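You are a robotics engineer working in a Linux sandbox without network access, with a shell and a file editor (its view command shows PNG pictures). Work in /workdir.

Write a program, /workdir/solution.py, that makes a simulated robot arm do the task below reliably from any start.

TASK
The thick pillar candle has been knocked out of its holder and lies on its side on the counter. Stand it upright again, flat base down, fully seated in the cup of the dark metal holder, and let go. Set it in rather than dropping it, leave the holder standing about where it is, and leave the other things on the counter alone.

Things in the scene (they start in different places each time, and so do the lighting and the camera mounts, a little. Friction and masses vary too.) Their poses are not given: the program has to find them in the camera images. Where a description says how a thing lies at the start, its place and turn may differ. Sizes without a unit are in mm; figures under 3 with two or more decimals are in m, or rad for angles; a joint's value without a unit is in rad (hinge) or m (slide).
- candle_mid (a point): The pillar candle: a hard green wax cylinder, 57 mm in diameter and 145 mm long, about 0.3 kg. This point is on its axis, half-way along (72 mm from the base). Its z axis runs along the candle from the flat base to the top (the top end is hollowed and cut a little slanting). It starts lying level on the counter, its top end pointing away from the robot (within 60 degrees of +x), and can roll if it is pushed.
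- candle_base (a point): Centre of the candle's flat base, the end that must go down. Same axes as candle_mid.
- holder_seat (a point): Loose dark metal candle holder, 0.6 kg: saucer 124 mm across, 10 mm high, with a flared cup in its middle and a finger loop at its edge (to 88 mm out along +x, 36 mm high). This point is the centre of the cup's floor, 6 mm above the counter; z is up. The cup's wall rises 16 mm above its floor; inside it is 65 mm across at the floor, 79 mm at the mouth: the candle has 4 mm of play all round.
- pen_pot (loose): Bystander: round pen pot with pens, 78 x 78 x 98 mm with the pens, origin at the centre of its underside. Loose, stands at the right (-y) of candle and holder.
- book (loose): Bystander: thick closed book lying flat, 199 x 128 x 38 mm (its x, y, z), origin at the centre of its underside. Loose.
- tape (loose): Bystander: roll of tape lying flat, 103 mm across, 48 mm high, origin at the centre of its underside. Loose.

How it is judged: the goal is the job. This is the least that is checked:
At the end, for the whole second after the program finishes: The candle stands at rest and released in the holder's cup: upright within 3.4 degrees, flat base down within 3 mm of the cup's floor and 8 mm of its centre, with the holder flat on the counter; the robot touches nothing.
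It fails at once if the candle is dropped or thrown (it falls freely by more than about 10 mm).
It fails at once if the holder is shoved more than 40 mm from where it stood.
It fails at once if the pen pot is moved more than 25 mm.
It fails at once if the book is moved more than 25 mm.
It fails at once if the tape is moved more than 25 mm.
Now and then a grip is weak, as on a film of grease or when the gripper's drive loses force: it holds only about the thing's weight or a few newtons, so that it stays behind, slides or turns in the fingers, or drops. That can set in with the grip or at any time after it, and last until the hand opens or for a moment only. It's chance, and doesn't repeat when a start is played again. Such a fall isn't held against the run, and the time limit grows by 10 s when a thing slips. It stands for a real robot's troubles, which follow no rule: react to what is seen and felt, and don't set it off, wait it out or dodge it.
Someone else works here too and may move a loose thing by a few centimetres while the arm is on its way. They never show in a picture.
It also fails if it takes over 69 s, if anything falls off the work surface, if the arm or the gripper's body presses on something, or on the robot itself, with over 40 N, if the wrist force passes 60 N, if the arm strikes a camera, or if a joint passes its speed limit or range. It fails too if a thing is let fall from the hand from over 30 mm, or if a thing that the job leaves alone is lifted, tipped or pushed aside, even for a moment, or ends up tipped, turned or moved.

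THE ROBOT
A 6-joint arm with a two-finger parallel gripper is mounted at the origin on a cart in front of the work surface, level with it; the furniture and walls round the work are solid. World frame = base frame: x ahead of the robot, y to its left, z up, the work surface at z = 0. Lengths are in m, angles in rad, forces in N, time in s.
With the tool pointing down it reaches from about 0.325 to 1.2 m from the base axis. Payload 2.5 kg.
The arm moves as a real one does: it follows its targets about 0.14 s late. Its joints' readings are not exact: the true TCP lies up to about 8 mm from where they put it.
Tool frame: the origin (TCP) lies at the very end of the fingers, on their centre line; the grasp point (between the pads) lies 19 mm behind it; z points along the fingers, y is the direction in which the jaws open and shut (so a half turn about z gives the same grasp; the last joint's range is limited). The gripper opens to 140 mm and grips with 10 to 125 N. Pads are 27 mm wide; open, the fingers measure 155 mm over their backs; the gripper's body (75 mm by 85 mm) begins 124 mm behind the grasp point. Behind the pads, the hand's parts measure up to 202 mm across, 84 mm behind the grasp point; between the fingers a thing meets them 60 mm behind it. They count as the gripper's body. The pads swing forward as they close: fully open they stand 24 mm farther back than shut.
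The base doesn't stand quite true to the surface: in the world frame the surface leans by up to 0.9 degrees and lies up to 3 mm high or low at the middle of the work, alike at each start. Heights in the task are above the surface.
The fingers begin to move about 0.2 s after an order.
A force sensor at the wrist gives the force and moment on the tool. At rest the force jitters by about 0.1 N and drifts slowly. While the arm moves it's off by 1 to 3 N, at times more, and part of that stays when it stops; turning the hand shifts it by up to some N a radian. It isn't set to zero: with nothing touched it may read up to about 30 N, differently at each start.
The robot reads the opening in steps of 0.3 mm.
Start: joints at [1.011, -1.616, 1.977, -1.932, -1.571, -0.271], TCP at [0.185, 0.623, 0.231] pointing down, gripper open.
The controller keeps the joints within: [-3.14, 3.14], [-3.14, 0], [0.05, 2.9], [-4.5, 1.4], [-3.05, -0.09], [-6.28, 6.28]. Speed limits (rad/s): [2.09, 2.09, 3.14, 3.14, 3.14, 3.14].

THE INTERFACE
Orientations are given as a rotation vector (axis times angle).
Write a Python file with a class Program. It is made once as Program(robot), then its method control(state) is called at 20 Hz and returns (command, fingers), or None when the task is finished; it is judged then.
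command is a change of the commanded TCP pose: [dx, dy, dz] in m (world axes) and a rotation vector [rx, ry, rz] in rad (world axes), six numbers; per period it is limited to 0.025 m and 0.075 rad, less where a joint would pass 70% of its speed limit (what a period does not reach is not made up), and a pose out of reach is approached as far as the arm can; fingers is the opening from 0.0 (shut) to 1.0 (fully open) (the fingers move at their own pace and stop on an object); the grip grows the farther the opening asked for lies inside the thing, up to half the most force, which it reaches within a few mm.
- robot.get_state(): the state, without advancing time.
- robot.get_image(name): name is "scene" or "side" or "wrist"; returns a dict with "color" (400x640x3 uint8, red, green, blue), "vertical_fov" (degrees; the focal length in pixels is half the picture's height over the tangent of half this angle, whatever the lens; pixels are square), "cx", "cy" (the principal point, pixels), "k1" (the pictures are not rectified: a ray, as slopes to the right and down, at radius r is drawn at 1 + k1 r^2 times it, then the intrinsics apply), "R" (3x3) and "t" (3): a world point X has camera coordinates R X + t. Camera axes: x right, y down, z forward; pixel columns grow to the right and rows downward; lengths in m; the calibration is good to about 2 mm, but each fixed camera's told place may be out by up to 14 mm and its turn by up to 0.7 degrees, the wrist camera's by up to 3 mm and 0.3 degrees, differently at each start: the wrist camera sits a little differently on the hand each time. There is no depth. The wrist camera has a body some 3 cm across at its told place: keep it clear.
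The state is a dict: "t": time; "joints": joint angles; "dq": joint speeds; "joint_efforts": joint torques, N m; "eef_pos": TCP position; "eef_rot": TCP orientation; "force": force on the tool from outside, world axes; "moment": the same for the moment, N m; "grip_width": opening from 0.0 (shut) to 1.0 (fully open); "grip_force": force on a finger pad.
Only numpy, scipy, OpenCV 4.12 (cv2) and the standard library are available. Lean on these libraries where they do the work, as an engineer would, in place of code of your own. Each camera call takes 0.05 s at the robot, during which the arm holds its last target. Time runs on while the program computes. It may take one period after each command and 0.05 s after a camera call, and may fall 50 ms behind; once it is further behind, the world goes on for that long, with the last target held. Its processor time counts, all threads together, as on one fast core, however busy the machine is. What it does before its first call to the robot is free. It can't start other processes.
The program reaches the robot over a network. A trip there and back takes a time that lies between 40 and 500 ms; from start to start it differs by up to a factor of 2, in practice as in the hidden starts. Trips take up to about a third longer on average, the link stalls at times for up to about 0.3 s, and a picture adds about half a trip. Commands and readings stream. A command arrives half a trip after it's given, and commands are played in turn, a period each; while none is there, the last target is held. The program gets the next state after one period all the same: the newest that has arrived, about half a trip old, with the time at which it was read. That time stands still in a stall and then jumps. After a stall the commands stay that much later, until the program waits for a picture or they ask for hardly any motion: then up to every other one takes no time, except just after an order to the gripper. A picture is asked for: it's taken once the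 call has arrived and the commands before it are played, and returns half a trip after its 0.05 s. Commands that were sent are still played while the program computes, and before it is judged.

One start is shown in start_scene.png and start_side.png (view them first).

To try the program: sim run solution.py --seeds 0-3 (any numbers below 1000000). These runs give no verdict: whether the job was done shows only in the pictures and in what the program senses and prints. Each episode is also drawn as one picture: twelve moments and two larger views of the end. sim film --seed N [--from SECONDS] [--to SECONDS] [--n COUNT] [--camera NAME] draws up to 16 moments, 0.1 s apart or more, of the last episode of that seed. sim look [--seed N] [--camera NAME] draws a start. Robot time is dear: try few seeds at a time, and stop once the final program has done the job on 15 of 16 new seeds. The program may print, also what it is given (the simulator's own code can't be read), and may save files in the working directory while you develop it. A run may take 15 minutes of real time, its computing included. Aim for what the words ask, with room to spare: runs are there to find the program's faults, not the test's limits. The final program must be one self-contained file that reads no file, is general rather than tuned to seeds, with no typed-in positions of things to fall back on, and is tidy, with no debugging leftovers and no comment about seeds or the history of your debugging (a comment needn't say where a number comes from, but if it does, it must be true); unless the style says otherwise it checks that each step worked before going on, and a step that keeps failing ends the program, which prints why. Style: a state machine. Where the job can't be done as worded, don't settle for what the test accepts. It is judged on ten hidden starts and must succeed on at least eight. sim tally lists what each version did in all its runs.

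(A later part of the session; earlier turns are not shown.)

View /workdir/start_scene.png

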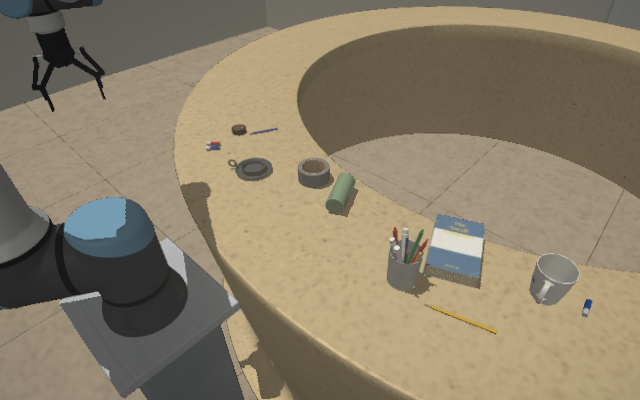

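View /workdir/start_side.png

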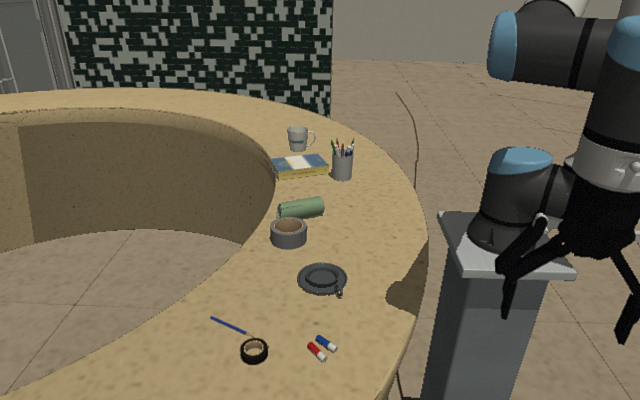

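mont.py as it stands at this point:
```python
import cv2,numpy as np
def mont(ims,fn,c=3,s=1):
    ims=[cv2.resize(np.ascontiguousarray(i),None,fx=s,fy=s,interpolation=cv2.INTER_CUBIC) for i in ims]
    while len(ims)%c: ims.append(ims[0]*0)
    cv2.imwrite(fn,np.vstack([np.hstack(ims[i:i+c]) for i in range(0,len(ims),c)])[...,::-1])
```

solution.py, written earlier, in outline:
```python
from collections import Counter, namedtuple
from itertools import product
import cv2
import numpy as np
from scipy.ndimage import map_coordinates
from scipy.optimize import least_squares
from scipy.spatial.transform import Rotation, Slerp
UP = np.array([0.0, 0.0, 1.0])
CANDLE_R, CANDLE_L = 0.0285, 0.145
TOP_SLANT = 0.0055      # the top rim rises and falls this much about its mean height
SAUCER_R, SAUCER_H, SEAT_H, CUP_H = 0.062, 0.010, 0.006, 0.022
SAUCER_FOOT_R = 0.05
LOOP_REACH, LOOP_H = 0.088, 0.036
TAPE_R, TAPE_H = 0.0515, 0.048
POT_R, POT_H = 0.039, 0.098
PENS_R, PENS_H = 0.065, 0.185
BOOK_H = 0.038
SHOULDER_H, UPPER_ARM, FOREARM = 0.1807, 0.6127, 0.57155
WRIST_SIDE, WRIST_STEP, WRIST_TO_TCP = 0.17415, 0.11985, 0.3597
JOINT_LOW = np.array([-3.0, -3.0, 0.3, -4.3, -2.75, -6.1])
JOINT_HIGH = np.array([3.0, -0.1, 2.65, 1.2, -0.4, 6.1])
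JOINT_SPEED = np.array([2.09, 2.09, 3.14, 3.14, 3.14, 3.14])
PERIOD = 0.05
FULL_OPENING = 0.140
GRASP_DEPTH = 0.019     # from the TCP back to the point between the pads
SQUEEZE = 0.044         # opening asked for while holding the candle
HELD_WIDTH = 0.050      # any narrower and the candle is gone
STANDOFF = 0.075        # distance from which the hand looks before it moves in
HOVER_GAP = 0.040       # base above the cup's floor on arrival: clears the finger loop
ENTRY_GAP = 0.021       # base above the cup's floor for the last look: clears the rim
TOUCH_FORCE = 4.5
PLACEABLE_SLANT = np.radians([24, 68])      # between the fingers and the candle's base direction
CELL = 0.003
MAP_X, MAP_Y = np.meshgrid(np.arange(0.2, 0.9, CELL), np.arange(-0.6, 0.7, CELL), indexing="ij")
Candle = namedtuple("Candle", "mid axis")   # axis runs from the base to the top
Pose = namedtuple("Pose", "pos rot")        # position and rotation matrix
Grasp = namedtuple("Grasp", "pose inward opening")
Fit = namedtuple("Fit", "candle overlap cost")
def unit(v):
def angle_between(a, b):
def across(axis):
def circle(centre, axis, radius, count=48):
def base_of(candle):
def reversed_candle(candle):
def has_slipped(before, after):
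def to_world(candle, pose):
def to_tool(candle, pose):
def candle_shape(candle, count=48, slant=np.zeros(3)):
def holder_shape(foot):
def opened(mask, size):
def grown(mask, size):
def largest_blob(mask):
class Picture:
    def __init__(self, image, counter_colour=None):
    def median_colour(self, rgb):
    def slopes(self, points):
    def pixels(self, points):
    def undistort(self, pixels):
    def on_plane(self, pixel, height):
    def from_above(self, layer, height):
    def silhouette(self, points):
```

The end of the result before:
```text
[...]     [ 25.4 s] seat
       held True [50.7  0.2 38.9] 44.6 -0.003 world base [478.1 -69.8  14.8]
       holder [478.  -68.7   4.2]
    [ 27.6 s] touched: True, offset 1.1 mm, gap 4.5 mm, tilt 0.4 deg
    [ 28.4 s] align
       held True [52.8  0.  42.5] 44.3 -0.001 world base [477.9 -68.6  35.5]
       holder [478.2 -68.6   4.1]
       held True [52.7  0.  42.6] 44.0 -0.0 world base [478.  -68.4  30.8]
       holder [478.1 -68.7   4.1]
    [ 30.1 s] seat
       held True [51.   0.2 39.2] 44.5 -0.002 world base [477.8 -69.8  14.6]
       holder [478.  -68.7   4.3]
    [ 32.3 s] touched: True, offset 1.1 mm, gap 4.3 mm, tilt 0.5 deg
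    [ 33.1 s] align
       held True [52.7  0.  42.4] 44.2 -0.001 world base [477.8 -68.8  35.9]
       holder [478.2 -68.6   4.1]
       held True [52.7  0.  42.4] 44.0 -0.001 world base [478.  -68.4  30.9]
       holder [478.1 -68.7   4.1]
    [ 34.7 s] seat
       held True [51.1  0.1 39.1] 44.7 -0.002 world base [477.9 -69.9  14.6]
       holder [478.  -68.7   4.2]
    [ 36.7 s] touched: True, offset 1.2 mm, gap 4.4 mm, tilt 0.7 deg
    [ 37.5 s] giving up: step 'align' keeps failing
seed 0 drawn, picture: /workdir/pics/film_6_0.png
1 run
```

```bash
cd /workdir; cat > show.py <<'E'
import pickle,glob,sys;from mont import *
from solution import *
f=sys.argv[1] if len(sys.argv)>1 and sys.argv[1]!='-' else sorted(glob.glob('data/run*'))[-1]
log,ims,msgs,notes=pickle.load(open(f,'rb'))
idx=eval(sys.argv[2]) if len(sys.argv)>2 else range(min(len(ims),12))
o=[];col=Picture(ims[0][1]).counter_colour
for i in idx:
    P=Picture(ims[i][1],col); v=cv2.resize(ims[i][1]['color'],None,fx=1,fy=1)
    for k,t,x in notes:
        if k==i%len(ims):
            for p in P.pixels(candle_shape(Candle(*x))[:72] if t=='c' else holder_shape(x)): cv2.circle(v,(int(round(p[0])),int(round(p[1]))),0,(255,0,255),-1)
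    cv2.putText(v,f"{i} t={ims[i][2]['t']:.1f}",(5,15),0,.5,(255,255,255)); o.append(v)
mont(o,'m.png')
E
python3 show.py - "range(9)"; cat > trace.py <<'E'
import pickle,glob,sys,numpy as np
f=sys.argv[1] if sys.argv[1]!='-' else sorted(glob.glob('data/run*'))[-1]
log,ims,msgs,notes=pickle.load(open(f,'rb'))
for st,p,o in log[::int(sys.argv[4]) if len(sys.argv)>4 else 1]:
    if float(sys.argv[2])<=st['t']<=float(sys.argv[3]): print(f"{st['t']:.2f} cmd {p[2]*1e3:.1f} z {st['eef_pos'][2]*1e3:.1f} F {st['force'].round(1)} M {st['moment'].round(2)} ask {o*1e3:.0f} w {st['grip_width']*140:.1f} g {st['grip_force']:.1f}")
E
python3 trace.py - 5 15.2
```

View /workdir/m.png

```text
5.27 cmd 85.4 z 87.1 F [  2.8   4.7 -10.2] M [ 1.86 -0.86  0.03] ask 100 w 109.9 g 0.0
5.32 cmd 82.6 z 87.1 F [  2.6   4.6 -10.2] M [ 1.87 -0.85  0.04] ask 100 w 109.9 g 0.0
5.37 cmd 78.3 z 87.1 F [  2.9   4.7 -10.1] M [ 1.86 -0.85  0.04] ask 100 w 109.9 g 0.0
5.42 cmd 72.9 z 87.1 F [  2.6   4.5 -10.4] M [ 1.83 -0.85  0.05] ask 100 w 109.9 g 0.0
5.47 cmd 67.4 z 86.7 F [ 2.6  4.4 -9.6] M [ 1.8  -0.82  0.06] ask 100 w 109.9 g 0.0
5.52 cmd 61.8 z 86.0 F [ 2.4  3.9 -8.9] M [ 1.78 -0.83  0.06] ask 100 w 109.9 g 0.0
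5.58 cmd 56.3 z 83.7 F [ 2.5  4.6 -9. ] M [ 1.8  -0.81  0.05] ask 100 w 102.2 g 0.0
5.62 cmd 50.7 z 80.5 F [ 2.5  5.2 -9.4] M [ 1.83 -0.82  0.03] ask 100 w 100.1 g 0.0
5.67 cmd 46.5 z 76.2 F [ 3.5  4.9 -8.9] M [ 1.83 -0.83  0.04] ask 100 w 100.1 g 0.0
5.72 cmd 43.8 z 72.1 F [ 3.5  3.7 -9.1] M [ 1.84 -0.84  0.06] ask 100 w 100.1 g 0.0
5.78 cmd 42.4 z 66.0 F [ 2.9  4.  -9.7] M [ 1.86 -0.84  0.04] ask 100 w 100.1 g 0.0
5.82 cmd 41.8 z 61.5 F [ 2.9  4.2 -9.6] M [ 1.86 -0.84  0.04] ask 100 w 100.1 g 0.0
5.88 cmd 40.6 z 55.3 F [ 3.4  4.  -9.9] M [ 1.89 -0.88  0.05] ask 100 w 100.1 g 0.0
5.92 cmd 38.7 z 51.3 F [  3.3   4.  -10. ] M [ 1.9  -0.87  0.04] ask 100 w 100.1 g 0.0
5.97 cmd 36.9 z 47.0 F [  3.1   4.4 -10. ] M [ 1.92 -0.87  0.05] ask 100 w 100.1 g 0.0
6.02 cmd 35.1 z 44.9 F [  2.7   5.2 -10.5] M [ 1.93 -0.86  0.03] ask 100 w 100.1 g 0.0
6.07 cmd 33.3 z 43.2 F [  2.9   5.3 -10. ] M [ 1.88 -0.86  0.06] ask 100 w 100.1 g 0.0
6.12 cmd 31.5 z 41.5 F [  2.8   5.  -10.1] M [ 1.86 -0.84  0.04] ask 100 w 100.1 g 0.0
6.17 cmd 29.7 z 40.2 F [ 2.7  4.7 -9.5] M [ 1.85 -0.85  0.06] ask 100 w 100.1 g 0.0
6.22 cmd 27.8 z 38.2 F [ 2.6  3.9 -9.9] M [ 1.85 -0.84  0.06] ask 100 w 100.1 g 0.0
6.27 cmd 26.0 z 36.8 F [  2.2   4.3 -10.2] M [ 1.86 -0.84  0.05] ask 100 w 100.1 g 0.0
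6.32 cmd 24.2 z 35.0 F [ 2.3  4.5 -9.5] M [ 1.87 -0.83  0.04] ask 100 w 100.1 g 0.0
6.38 cmd 23.0 z 32.9 F [  3.4   4.7 -10.2] M [ 1.85 -0.85  0.06] ask 100 w 100.1 g 0.0
6.42 cmd 22.4 z 31.1 F [  2.2   4.7 -10.3] M [ 1.86 -0.84  0.03] ask 100 w 100.1 g 0.0
6.47 cmd 22.4 z 29.6 F [ 2.3  4.6 -9.8] M [ 1.85 -0.84  0.04] ask 100 w 100.1 g 0.0
6.52 cmd 22.4 z 27.7 F [  2.1   4.2 -10.3] M [ 1.86 -0.84  0.04] ask 100 w 100.1 g 0.0
6.57 cmd 22.4 z 26.0 F [  2.2   4.2 -10.4] M [ 1.88 -0.86  0.02] ask 44 w 100.1 g 0.0
6.62 cmd 22.4 z 24.3 F [  2.5   4.9 -10. ] M [ 1.89 -0.85  0.04] ask 44 w 100.1 g 0.0
6.67 cmd 22.4 z 23.3 F [  2.8   5.  -10.1] M [ 1.89 -0.85  0.04] ask 44 w 100.1 g 0.0
6.72 cmd 22.4 z 22.8 F [  3.2   5.  -10.1] M [ 1.88 -0.85  0.04] ask 44 w 100.1 g 0.0
6.78 cmd 22.4 z 22.6 F [  2.7   4.9 -10.2] M [ 1.89 -0.85  0.05] ask 44 w 100.1 g 0.0
6.82 cmd 22.4 z 22.5 F [  2.7   5.  -10.3] M [ 1.86 -0.85  0.04] ask 44 w 100.1 g 0.0
6.87 cmd 22.4 z 22.4 F [  2.6   5.1 -10.1] M [ 1.88 -0.85  0.04] ask 44 w 100.1 g 0.0
6.92 cmd 22.4 z 22.4 F [  2.5   4.9 -10.2] M [ 1.86 -0.85  0.04] ask 44 w 96.1 g 0.0
6.97 cmd 22.4 z 22.4 F [  2.6   5.  -10.3] M [ 1.87 -0.84  0.05] ask 44 w 82.0 g 0.0
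7.03 cmd 22.4 z 22.4 F [  2.7   5.  -10.3] M [ 1.88 -0.85  0.03] ask 44 w 69.4 g 0.0
7.08 cmd 22.4 z 22.4 F [ 4.2  8.1 -5.5] M [ 1.56 -0.74  0.07] ask 44 w 56.8 g 6.8
7.12 cmd 22.4 z 22.7 F [ 2.3  7.  -2.7] M [ 0.7   0.14 -0.24] ask 44 w 54.6 g 62.6
7.17 cmd 22.4 z 22.7 F [ 2.3  6.1 -3.5] M [ 0.71 -0.03 -0.11] ask 44 w 54.6 g 62.4
7.22 cmd 22.4 z 22.7 F [ 2.3  6.1 -3.6] M [ 0.7  -0.04 -0.1 ] ask 44 w 54.6 g 62.4
7.28 cmd 23.2 z 22.7 F [ 2.4  6.1 -3.7] M [ 0.7  -0.05 -0.09] ask 44 w 54.6 g 62.4
7.56 cmd 24.9 z 22.7 F [ 2.4  6.  -3.6] M [ 0.7  -0.04 -0.1 ] ask 44 w 54.6 g 62.4
7.61 cmd 27.4 z 22.7 F [ 2.4  6.1 -3.6] M [ 0.71 -0.05 -0.09] ask 44 w 54.6 g 62.4
7.65 cmd 30.7 z 22.7 F [ 2.4  6.  -3.5] M [ 0.7  -0.04 -0.1 ] ask 44 w 54.6 g 62.4
7.71 cmd 34.9 z 22.8 F [  3.3   5.2 -10.4] M [ 1.87 -1.03  0.21] ask 44 w 54.6 g 62.3
7.76 cmd 39.0 z 23.0 F [  2.7   5.4 -13.3] M [ 2.57 -1.2   0.05] ask 44 w 54.6 g 62.5
7.80 cmd 42.4 z 23.7 F [  2.9   5.4 -13.8] M [ 2.64 -1.22  0.03] ask 44 w 54.6 g 62.5
7.85 cmd 44.9 z 25.3 F [  3.3   4.9 -13.5] M [ 2.63 -1.23  0.03] ask 44 w 54.6 g 62.5
7.91 cmd 46.5 z 28.2 F [  2.9   5.8 -13.2] M [ 2.63 -1.24  0.05] ask 44 w 54.6 g 62.5
7.96 cmd 47.4 z 31.5 F [  2.4   4.9 -13.6] M [ 2.6  -1.21  0.03] ask 44 w 54.6 g 62.5
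8.00 cmd 47.4 z 34.5 F [  2.2   4.6 -13. ] M [ 2.55 -1.19  0.03] ask 44 w 54.6 g 62.5
8.05 cmd 47.4 z 38.1 F [  2.9   5.4 -13.4] M [ 2.53 -1.2   0.06] ask 44 w 54.6 g 62.5
8.10 cmd 47.4 z 41.2 F [  3.1   5.1 -12.3] M [ 2.51 -1.18  0.05] ask 44 w 54.6 g 62.5
8.15 cmd 47.4 z 43.7 F [  2.2   4.4 -12.6] M [ 2.49 -1.16  0.04] ask 44 w 54.6 g 62.5
8.21 cmd 47.4 z 45.6 F [  2.2   5.  -12.1] M [ 2.48 -1.15  0.03] ask 44 w 54.6 g 62.5
8.25 cmd 48.9 z 46.4 F [  2.7   4.3 -12.5] M [ 2.51 -1.17  0.03] ask 44 w 54.6 g 62.5
8.58 cmd 52.0 z 47.2 F [  2.6   4.8 -12.9] M [ 2.55 -1.19  0.03] ask 44 w 54.6 g 62.5
8.63 cmd 56.6 z 47.2 F [  2.7   4.6 -13. ] M [ 2.55 -1.19  0.04] ask 44 w 54.6 g 62.5
8.68 cmd 62.5 z 47.2 F [  2.6   4.6 -13. ] M [ 2.54 -1.19  0.03] ask 44 w 54.6 g 62.5
8.74 cmd 68.4 z 47.5 F [  2.9   4.6 -13.4] M [ 2.63 -1.22  0.03] ask 44 w 54.6 g 62.5
8.78 cmd 74.4 z 48.2 F [  3.5   4.7 -13.8] M [ 2.64 -1.24  0.04] ask 44 w 54.6 g 62.5
8.83 cmd 80.4 z 50.2 F [  2.6   4.9 -14.6] M [ 2.67 -1.25  0.03] ask 44 w 54.6 g 62.5
8.88 cmd 86.6 z 53.4 F [  2.6   4.9 -14.7] M [ 2.68 -1.25  0.03] ask 44 w 54.6 g 62.5
8.93 cmd 92.8 z 57.8 F [  1.4   5.2 -13.7] M [ 2.7  -1.26  0.02] ask 44 w 54.6 g 62.5
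8.99 cmd 97.5 z 63.9 F [  2.9   4.8 -12.7] M [ 2.72 -1.26  0.03] ask 44 w 54.6 g 62.5
9.03 cmd 100.8 z 68.6 F [  3.2   4.7 -12. ] M [ 2.7  -1.25  0.03] ask 44 w 54.6 g 62.5
9.09 cmd 102.6 z 75.2 F [  2.5   5.  -13.1] M [ 2.68 -1.25  0.03] ask 44 w 54.6 g 62.5
9.14 cmd 103.2 z 80.8 F [  4.1   5.8 -13.2] M [ 2.65 -1.22  0.02] ask 44 w 54.6 g 62.5
9.19 cmd 103.8 z 86.6 F [  3.8   4.5 -13.7] M [ 2.5  -1.16  0.02] ask 44 w 54.6 g 62.5
9.24 cmd 104.4 z 91.8 F [  3.6   6.5 -13.6] M [ 2.39 -1.1   0.03] ask 44 w 54.6 g 62.5
9.28 cmd 105.1 z 95.5 F [  3.9   5.7 -12.8] M [ 2.28 -1.05  0.03] ask 44 w 54.6 g 62.5
9.33 cmd 105.7 z 98.7 F [  4.4   5.9 -13.4] M [ 2.14 -0.99  0.03] ask 44 w 54.6 g 62.5
9.39 cmd 106.3 z 101.0 F [  1.7   4.9 -11.6] M [ 1.89 -0.89  0.02] ask 44 w 54.6 g 62.5
9.44 cmd 106.8 z 102.2 F [  2.8   5.9 -11. ] M [ 1.69 -0.8   0.04] ask 44 w 54.6 g 62.5
9.45 cmd 107.4 z 102.3 F [  3.3   5.1 -11.5] M [ 1.62 -0.79  0.04] ask 44 w 54.6 g 62.5
9.53 cmd 108.0 z 103.6 F [  3.5   4.8 -13.6] M [ 1.28 -0.63  0.04] ask 44 w 54.6 g 62.6
9.58 cmd 108.6 z 104.2 F [  3.6   4.5 -12.9] M [ 1.06 -0.53  0.04] ask 44 w 54.6 g 62.6
9.63 cmd 109.1 z 104.8 F [  3.9   2.5 -12.4] M [ 0.71 -0.39  0.05] ask 44 w 54.6 g 62.6
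9.69 cmd 109.7 z 105.5 F [  3.7   5.  -13.4] M [ 0.8  -0.41  0.03] ask 44 w 54.6 g 62.6
9.74 cmd 110.3 z 105.9 F [  3.1   5.1 -13.4] M [ 0.61 -0.33  0.03] ask 44 w 54.6 g 62.6
9.78 cmd 110.8 z 106.3 F [  2.8   5.1 -13.3] M [ 0.36 -0.24  0.03] ask 44 w 54.6 g 62.6
9.84 cmd 111.4 z 106.8 F [  2.5   5.2 -12.5] M [ 0.12 -0.13  0.04] ask 44 w 54.6 g 62.6
9.88 cmd 112.0 z 107.2 F [  2.    4.  -13.6] M [-0.09 -0.08  0.04] ask 44 w 54.6 g 62.6
9.94 cmd 112.5 z 107.8 F [  2.2   5.8 -14.7] M [-0.31 -0.01  0.05] ask 44 w 54.6 g 62.6
9.98 cmd 112.9 z 108.2 F [  1.    5.9 -14.6] M [-0.48  0.08  0.05] ask 44 w 54.6 g 62.6
10.03 cmd 113.3 z 108.6 F [  3.3   7.1 -15.2] M [-0.67  0.15  0.04] ask 44 w 54.6 g 62.6
10.08 cmd 113.6 z 109.2 F [  3.3   5.5 -13.4] M [-0.87  0.2   0.04] ask 44 w 54.6 g 62.6
10.13 cmd 113.8 z 109.7 F [  3.6   5.3 -16. ] M [-1.1   0.29  0.04] ask 44 w 54.6 g 62.6
10.19 cmd 113.9 z 110.2 F [  1.9   6.1 -13.5] M [-1.4   0.39  0.06] ask 44 w 54.6 g 62.6
10.23 cmd 114.0 z 110.6 F [  0.6   5.4 -13.8] M [-1.62  0.45  0.04] ask 44 w 54.6 g 62.7
10.28 cmd 114.0 z 111.2 F [  1.6   2.8 -14.6] M [-1.86  0.52  0.05] ask 44 w 54.6 g 62.7
10.33 cmd 114.0 z 111.7 F [  3.3   2.9 -15.5] M [-2.04  0.58  0.04] ask 44 w 54.6 g 62.7
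10.39 cmd 114.0 z 112.3 F [  2.6   3.8 -15.4] M [-2.23  0.66  0.05] ask 44 w 54.6 g 62.7
10.43 cmd 114.0 z 112.7 F [  3.1   3.7 -14.8] M [-2.35  0.68  0.04] ask 44 w 54.6 g 62.7
10.49 cmd 114.0 z 113.1 F [  3.    2.5 -15. ] M [-2.45  0.72  0.04] ask 44 w 54.6 g 62.7
10.53 cmd 114.0 z 113.3 F [  3.    2.9 -14.5] M [-2.51  0.74  0.03] ask 44 w 54.6 g 62.7
10.58 cmd 114.0 z 113.5 F [  2.6   3.3 -14.5] M [-2.55  0.76  0.03] ask 44 w 54.6 g 62.7
10.64 cmd 114.0 z 113.6 F [  3.2   2.8 -14.9] M [-2.55  0.75  0.02] ask 44 w 54.6 g 62.7
10.69 cmd 114.0 z 113.7 F [  3.5   4.2 -14.3] M [-2.48  0.74  0.03] ask 44 w 54.6 g 62.7
10.74 cmd 113.9 z 113.7 F [  3.1   4.4 -14.3] M [-2.45  0.74  0.03] ask 44 w 54.6 g 62.7
11.10 cmd 113.0 z 113.9 F [  3.    4.8 -14.4] M [-2.4   0.71  0.03] ask 44 w 54.6 g 62.7
11.15 cmd 111.1 z 113.9 F [  3.    5.  -14.5] M [-2.4   0.72  0.05] ask 44 w 54.6 g 62.7
11.20 cmd 108.2 z 113.9 F [  3.    5.  -14.4] M [-2.41  0.72  0.03] ask 44 w 54.6 g 62.7
11.26 cmd 104.4 z 113.8 F [  2.9   4.7 -14.3] M [-2.39  0.71  0.03] ask 44 w 54.6 g 62.7
11.30 cmd 101.5 z 113.7 F [  2.8   4.7 -14. ] M [-2.37  0.69  0.02] ask 44 w 54.6 g 62.7
11.35 cmd 99.6 z 113.2 F [  2.6   5.  -14. ] M [-2.34  0.7   0.02] ask 44 w 54.6 g 62.7
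11.40 cmd 98.6 z 112.0 F [  3.1   4.6 -14.1] M [-2.34  0.69  0.03] ask 44 w 54.6 g 62.7
11.45 cmd 98.6 z 109.9 F [  2.9   4.4 -14.7] M [-2.35  0.72  0.06] ask 44 w 54.6 g 62.7
11.51 cmd 98.6 z 106.7 F [  3.    4.8 -15.4] M [-2.41  0.73  0.06] ask 44 w 54.6 g 62.7
11.56 cmd 98.6 z 103.9 F [  2.5   4.7 -14.6] M [-2.44  0.73  0.05] ask 44 w 54.6 g 62.7
11.60 cmd 98.6 z 101.9 F [  2.6   4.9 -14.7] M [-2.47  0.74  0.05] ask 44 w 54.6 g 62.7
11.66 cmd 98.6 z 100.0 F [  3.    4.5 -14.5] M [-2.48  0.74  0.04] ask 44 w 54.6 g 62.7
11.70 cmd 98.6 z 99.3 F [  3.    4.5 -14.8] M [-2.45  0.72  0.03] ask 44 w 54.6 g 62.7
11.76 cmd 98.6 z 98.8 F [  3.2   4.6 -14.5] M [-2.45  0.7   0.02] ask 44 w 54.6 g 62.7
11.81 cmd 98.5 z 98.6 F [  3.2   4.7 -14.6] M [-2.43  0.71  0.03] ask 44 w 54.6 g 62.7
12.08 cmd 98.4 z 98.5 F [  3.4   4.7 -14.5] M [-2.42  0.7   0.02] ask 44 w 54.6 g 62.7
12.13 cmd 98.4 z 98.5 F [  3.3   4.8 -14.7] M [-2.42  0.7   0.02] ask 44 w 54.6 g 62.7
12.19 cmd 98.4 z 98.5 F [  3.4   4.8 -14.6] M [-2.41  0.7   0.02] ask 44 w 54.6 g 62.7
12.24 cmd 98.4 z 98.5 F [  3.4   4.8 -14.7] M [-2.42  0.71  0.03] ask 44 w 54.6 g 62.7
12.29 cmd 98.4 z 98.4 F [  3.2   4.9 -14.6] M [-2.4   0.71  0.03] ask 44 w 54.6 g 62.7
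12.33 cmd 96.9 z 98.4 F [  3.4   5.  -14.3] M [-2.41  0.71  0.03] ask 44 w 54.6 g 62.7
12.39 cmd 95.4 z 98.3 F [  3.2   5.  -14.5] M [-2.41  0.72  0.03] ask 44 w 54.6 g 62.7
12.44 cmd 93.9 z 98.3 F [  3.1   5.1 -14.5] M [-2.41  0.72  0.04] ask 44 w 54.6 g 62.7
12.48 cmd 92.4 z 98.3 F [  3.3   4.9 -14.4] M [-2.41  0.71  0.03] ask 44 w 54.6 g 62.7
12.53 cmd 91.2 z 98.2 F [  3.2   5.4 -14. ] M [-2.35  0.69  0.03] ask 44 w 54.6 g 62.7
12.58 cmd 90.6 z 97.6 F [  3.3   5.2 -14.2] M [-2.37  0.69  0.03] ask 44 w 54.6 g 62.7
12.63 cmd 89.6 z 96.6 F [  2.7   5.2 -13.9] M [-2.38  0.71  0.03] ask 44 w 54.6 g 62.7
12.68 cmd 88.3 z 95.3 F [  2.8   4.5 -14.6] M [-2.4   0.71  0.03] ask 44 w 54.6 g 62.7
12.73 cmd 86.9 z 93.9 F [  2.8   4.7 -14.3] M [-2.41  0.71  0.03] ask 44 w 54.6 g 62.7
12.79 cmd 85.4 z 92.4 F [  3.    5.4 -14.8] M [-2.43  0.72  0.03] ask 44 w 54.6 g 62.7
12.84 cmd 84.4 z 91.4 F [  2.9   4.9 -14.3] M [-2.42  0.71  0.03] ask 44 w 54.6 g 62.7
12.89 cmd 83.4 z 90.4 F [  2.9   4.6 -14.4] M [-2.4   0.71  0.03] ask 44 w 54.6 g 62.7
12.94 cmd 82.2 z 89.2 F [  3.1   4.5 -14.3] M [-2.41  0.7   0.02] ask 44 w 54.6 g 62.7
12.98 cmd 81.2 z 88.2 F [  3.2   4.3 -14.1] M [-2.4   0.71  0.03] ask 44 w 54.6 g 62.7
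13.04 cmd 80.5 z 86.7 F [  3.4   4.5 -14.2] M [-2.43  0.7   0.03] ask 44 w 54.6 g 62.7
13.09 cmd 80.5 z 85.4 F [  3.4   5.2 -14.5] M [-2.41  0.71  0.03] ask 44 w 54.6 g 62.7
13.13 cmd 80.5 z 84.5 F [  2.9   4.8 -14.1] M [-2.41  0.72  0.03] ask 44 w 54.6 g 62.7
13.18 cmd 80.5 z 83.4 F [  2.9   5.1 -14.2] M [-2.41  0.71  0.04] ask 44 w 54.6 g 62.7
13.24 cmd 80.3 z 82.1 F [  2.9   4.7 -14.9] M [-2.44  0.73  0.03] ask 44 w 54.6 g 62.7
13.29 cmd 79.5 z 81.3 F [  2.9   4.4 -15.1] M [-2.46  0.72  0.03] ask 44 w 54.6 g 62.7
13.33 cmd 79.1 z 80.9 F [  2.6   4.6 -14.7] M [-2.44  0.73  0.04] ask 44 w 54.6 g 62.7
13.39 cmd 78.8 z 80.6 F [  2.8   4.6 -14.5] M [-2.44  0.72  0.05] ask 44 w 54.6 g 62.7
13.44 cmd 78.6 z 80.4 F [  2.3   5.  -14.4] M [-2.42  0.73  0.05] ask 44 w 54.6 g 62.7
13.48 cmd 78.5 z 80.3 F [  2.2   5.  -14.2] M [-2.38  0.72  0.04] ask 44 w 54.6 g 62.7
13.53 cmd 78.1 z 79.9 F [  2.5   5.4 -14.6] M [-2.4   0.73  0.04] ask 44 w 54.6 g 62.7
13.59 cmd 77.6 z 79.4 F [  2.9   4.8 -14.7] M [-2.41  0.72  0.03] ask 44 w 54.6 g 62.7
13.64 cmd 77.2 z 79.0 F [  2.7   4.4 -14.9] M [-2.44  0.72  0.04] ask 44 w 54.6 g 62.7
13.68 cmd 77.0 z 78.8 F [  3.1   4.7 -14.6] M [-2.42  0.72  0.03] ask 44 w 54.6 g 62.7
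13.74 cmd 76.7 z 78.5 F [  3.    4.6 -14.3] M [-2.38  0.71  0.04] ask 44 w 54.6 g 62.7
13.78 cmd 78.3 z 78.3 F [ 2.2  4.3 -8.5] M [-1.11  0.72  0.22] ask 44 w 54.6 g 63.1
13.83 cmd 78.3 z 78.2 F [ 0.4  3.8 -0.4] M [0.87 0.77 0.57] ask 44 w 54.6 g 63.6
13.88 cmd 78.3 z 78.0 F [-0.6  4.   7.3] M [2.76 0.79 0.86] ask 44 w 54.6 g 64.1
13.93 cmd 78.3 z 77.9 F [-2.7  4.1 14.2] M [4.42 1.02 1.3 ] ask 44 w 54.6 g 64.6
13.99 cmd 78.9 z 77.9 F [-1.1  4.9 10.1] M [3.61 0.78 0.98] ask 44 w 54.6 g 64.2
14.32 cmd 80.0 z 78.4 F [  3.3   5.1 -10.9] M [-1.56  0.35 -0.12] ask 44 w 54.6 g 62.9
14.37 cmd 81.7 z 78.4 F [  3.2   5.  -11. ] M [-1.58  0.36 -0.11] ask 44 w 54.6 g 62.9
14.43 cmd 84.0 z 78.4 F [  3.5   4.9 -11.2] M [-1.6   0.34 -0.13] ask 44 w 54.6 g 62.9
14.47 cmd 86.3 z 78.4 F [  3.1   5.  -13. ] M [-2.04  0.56 -0.03] ask 44 w 54.6 g 62.8
14.53 cmd 88.6 z 78.7 F [  2.8   5.  -14.5] M [-2.44  0.75  0.04] ask 44 w 54.6 g 62.7
14.57 cmd 90.8 z 79.3 F [  2.7   4.6 -14.7] M [-2.46  0.74  0.04] ask 44 w 54.6 g 62.7
14.62 cmd 93.1 z 80.8 F [  2.8   4.5 -15.1] M [-2.46  0.74  0.04] ask 44 w 54.6 g 62.7
14.67 cmd 95.4 z 82.2 F [  3.1   5.  -14.8] M [-2.43  0.71  0.03] ask 44 w 54.6 g 62.7
14.72 cmd 97.6 z 84.2 F [  2.8   4.5 -14.7] M [-2.43  0.72  0.05] ask 44 w 54.6 g 62.7
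14.78 cmd 99.9 z 86.7 F [  3.3   4.8 -13.8] M [-2.4   0.71  0.04] ask 44 w 54.6 g 62.7
14.82 cmd 101.6 z 88.5 F [  2.7   5.  -14.1] M [-2.42  0.72  0.03] ask 44 w 54.6 g 62.7
14.88 cmd 102.8 z 91.0 F [  3.1   4.1 -15.1] M [-2.43  0.71  0.03] ask 44 w 54.6 g 62.7
14.92 cmd 103.3 z 92.8 F [  3.    4.2 -15.2] M [-2.42  0.72  0.03] ask 44 w 54.6 g 62.7
14.97 cmd 103.3 z 95.4 F [  2.6   5.2 -14.7] M [-2.41  0.72  0.04] ask 44 w 54.6 g 62.7
15.03 cmd 103.3 z 97.6 F [  2.7   4.6 -14.7] M [-2.39  0.71  0.04] ask 44 w 54.6 g 62.7
15.07 cmd 103.3 z 99.5 F [  2.7   4.9 -13.7] M [-2.38  0.7   0.03] ask 44 w 54.6 g 62.7
15.12 cmd 103.3 z 100.8 F [  2.8   5.  -13.9] M [-2.37  0.71  0.04] ask 44 w 54.6 g 62.7
15.17 cmd 103.3 z 102.0 F [  2.3   5.  -14.1] M [-2.37  0.71  0.04] ask 44 w 54.6 g 62.7
```

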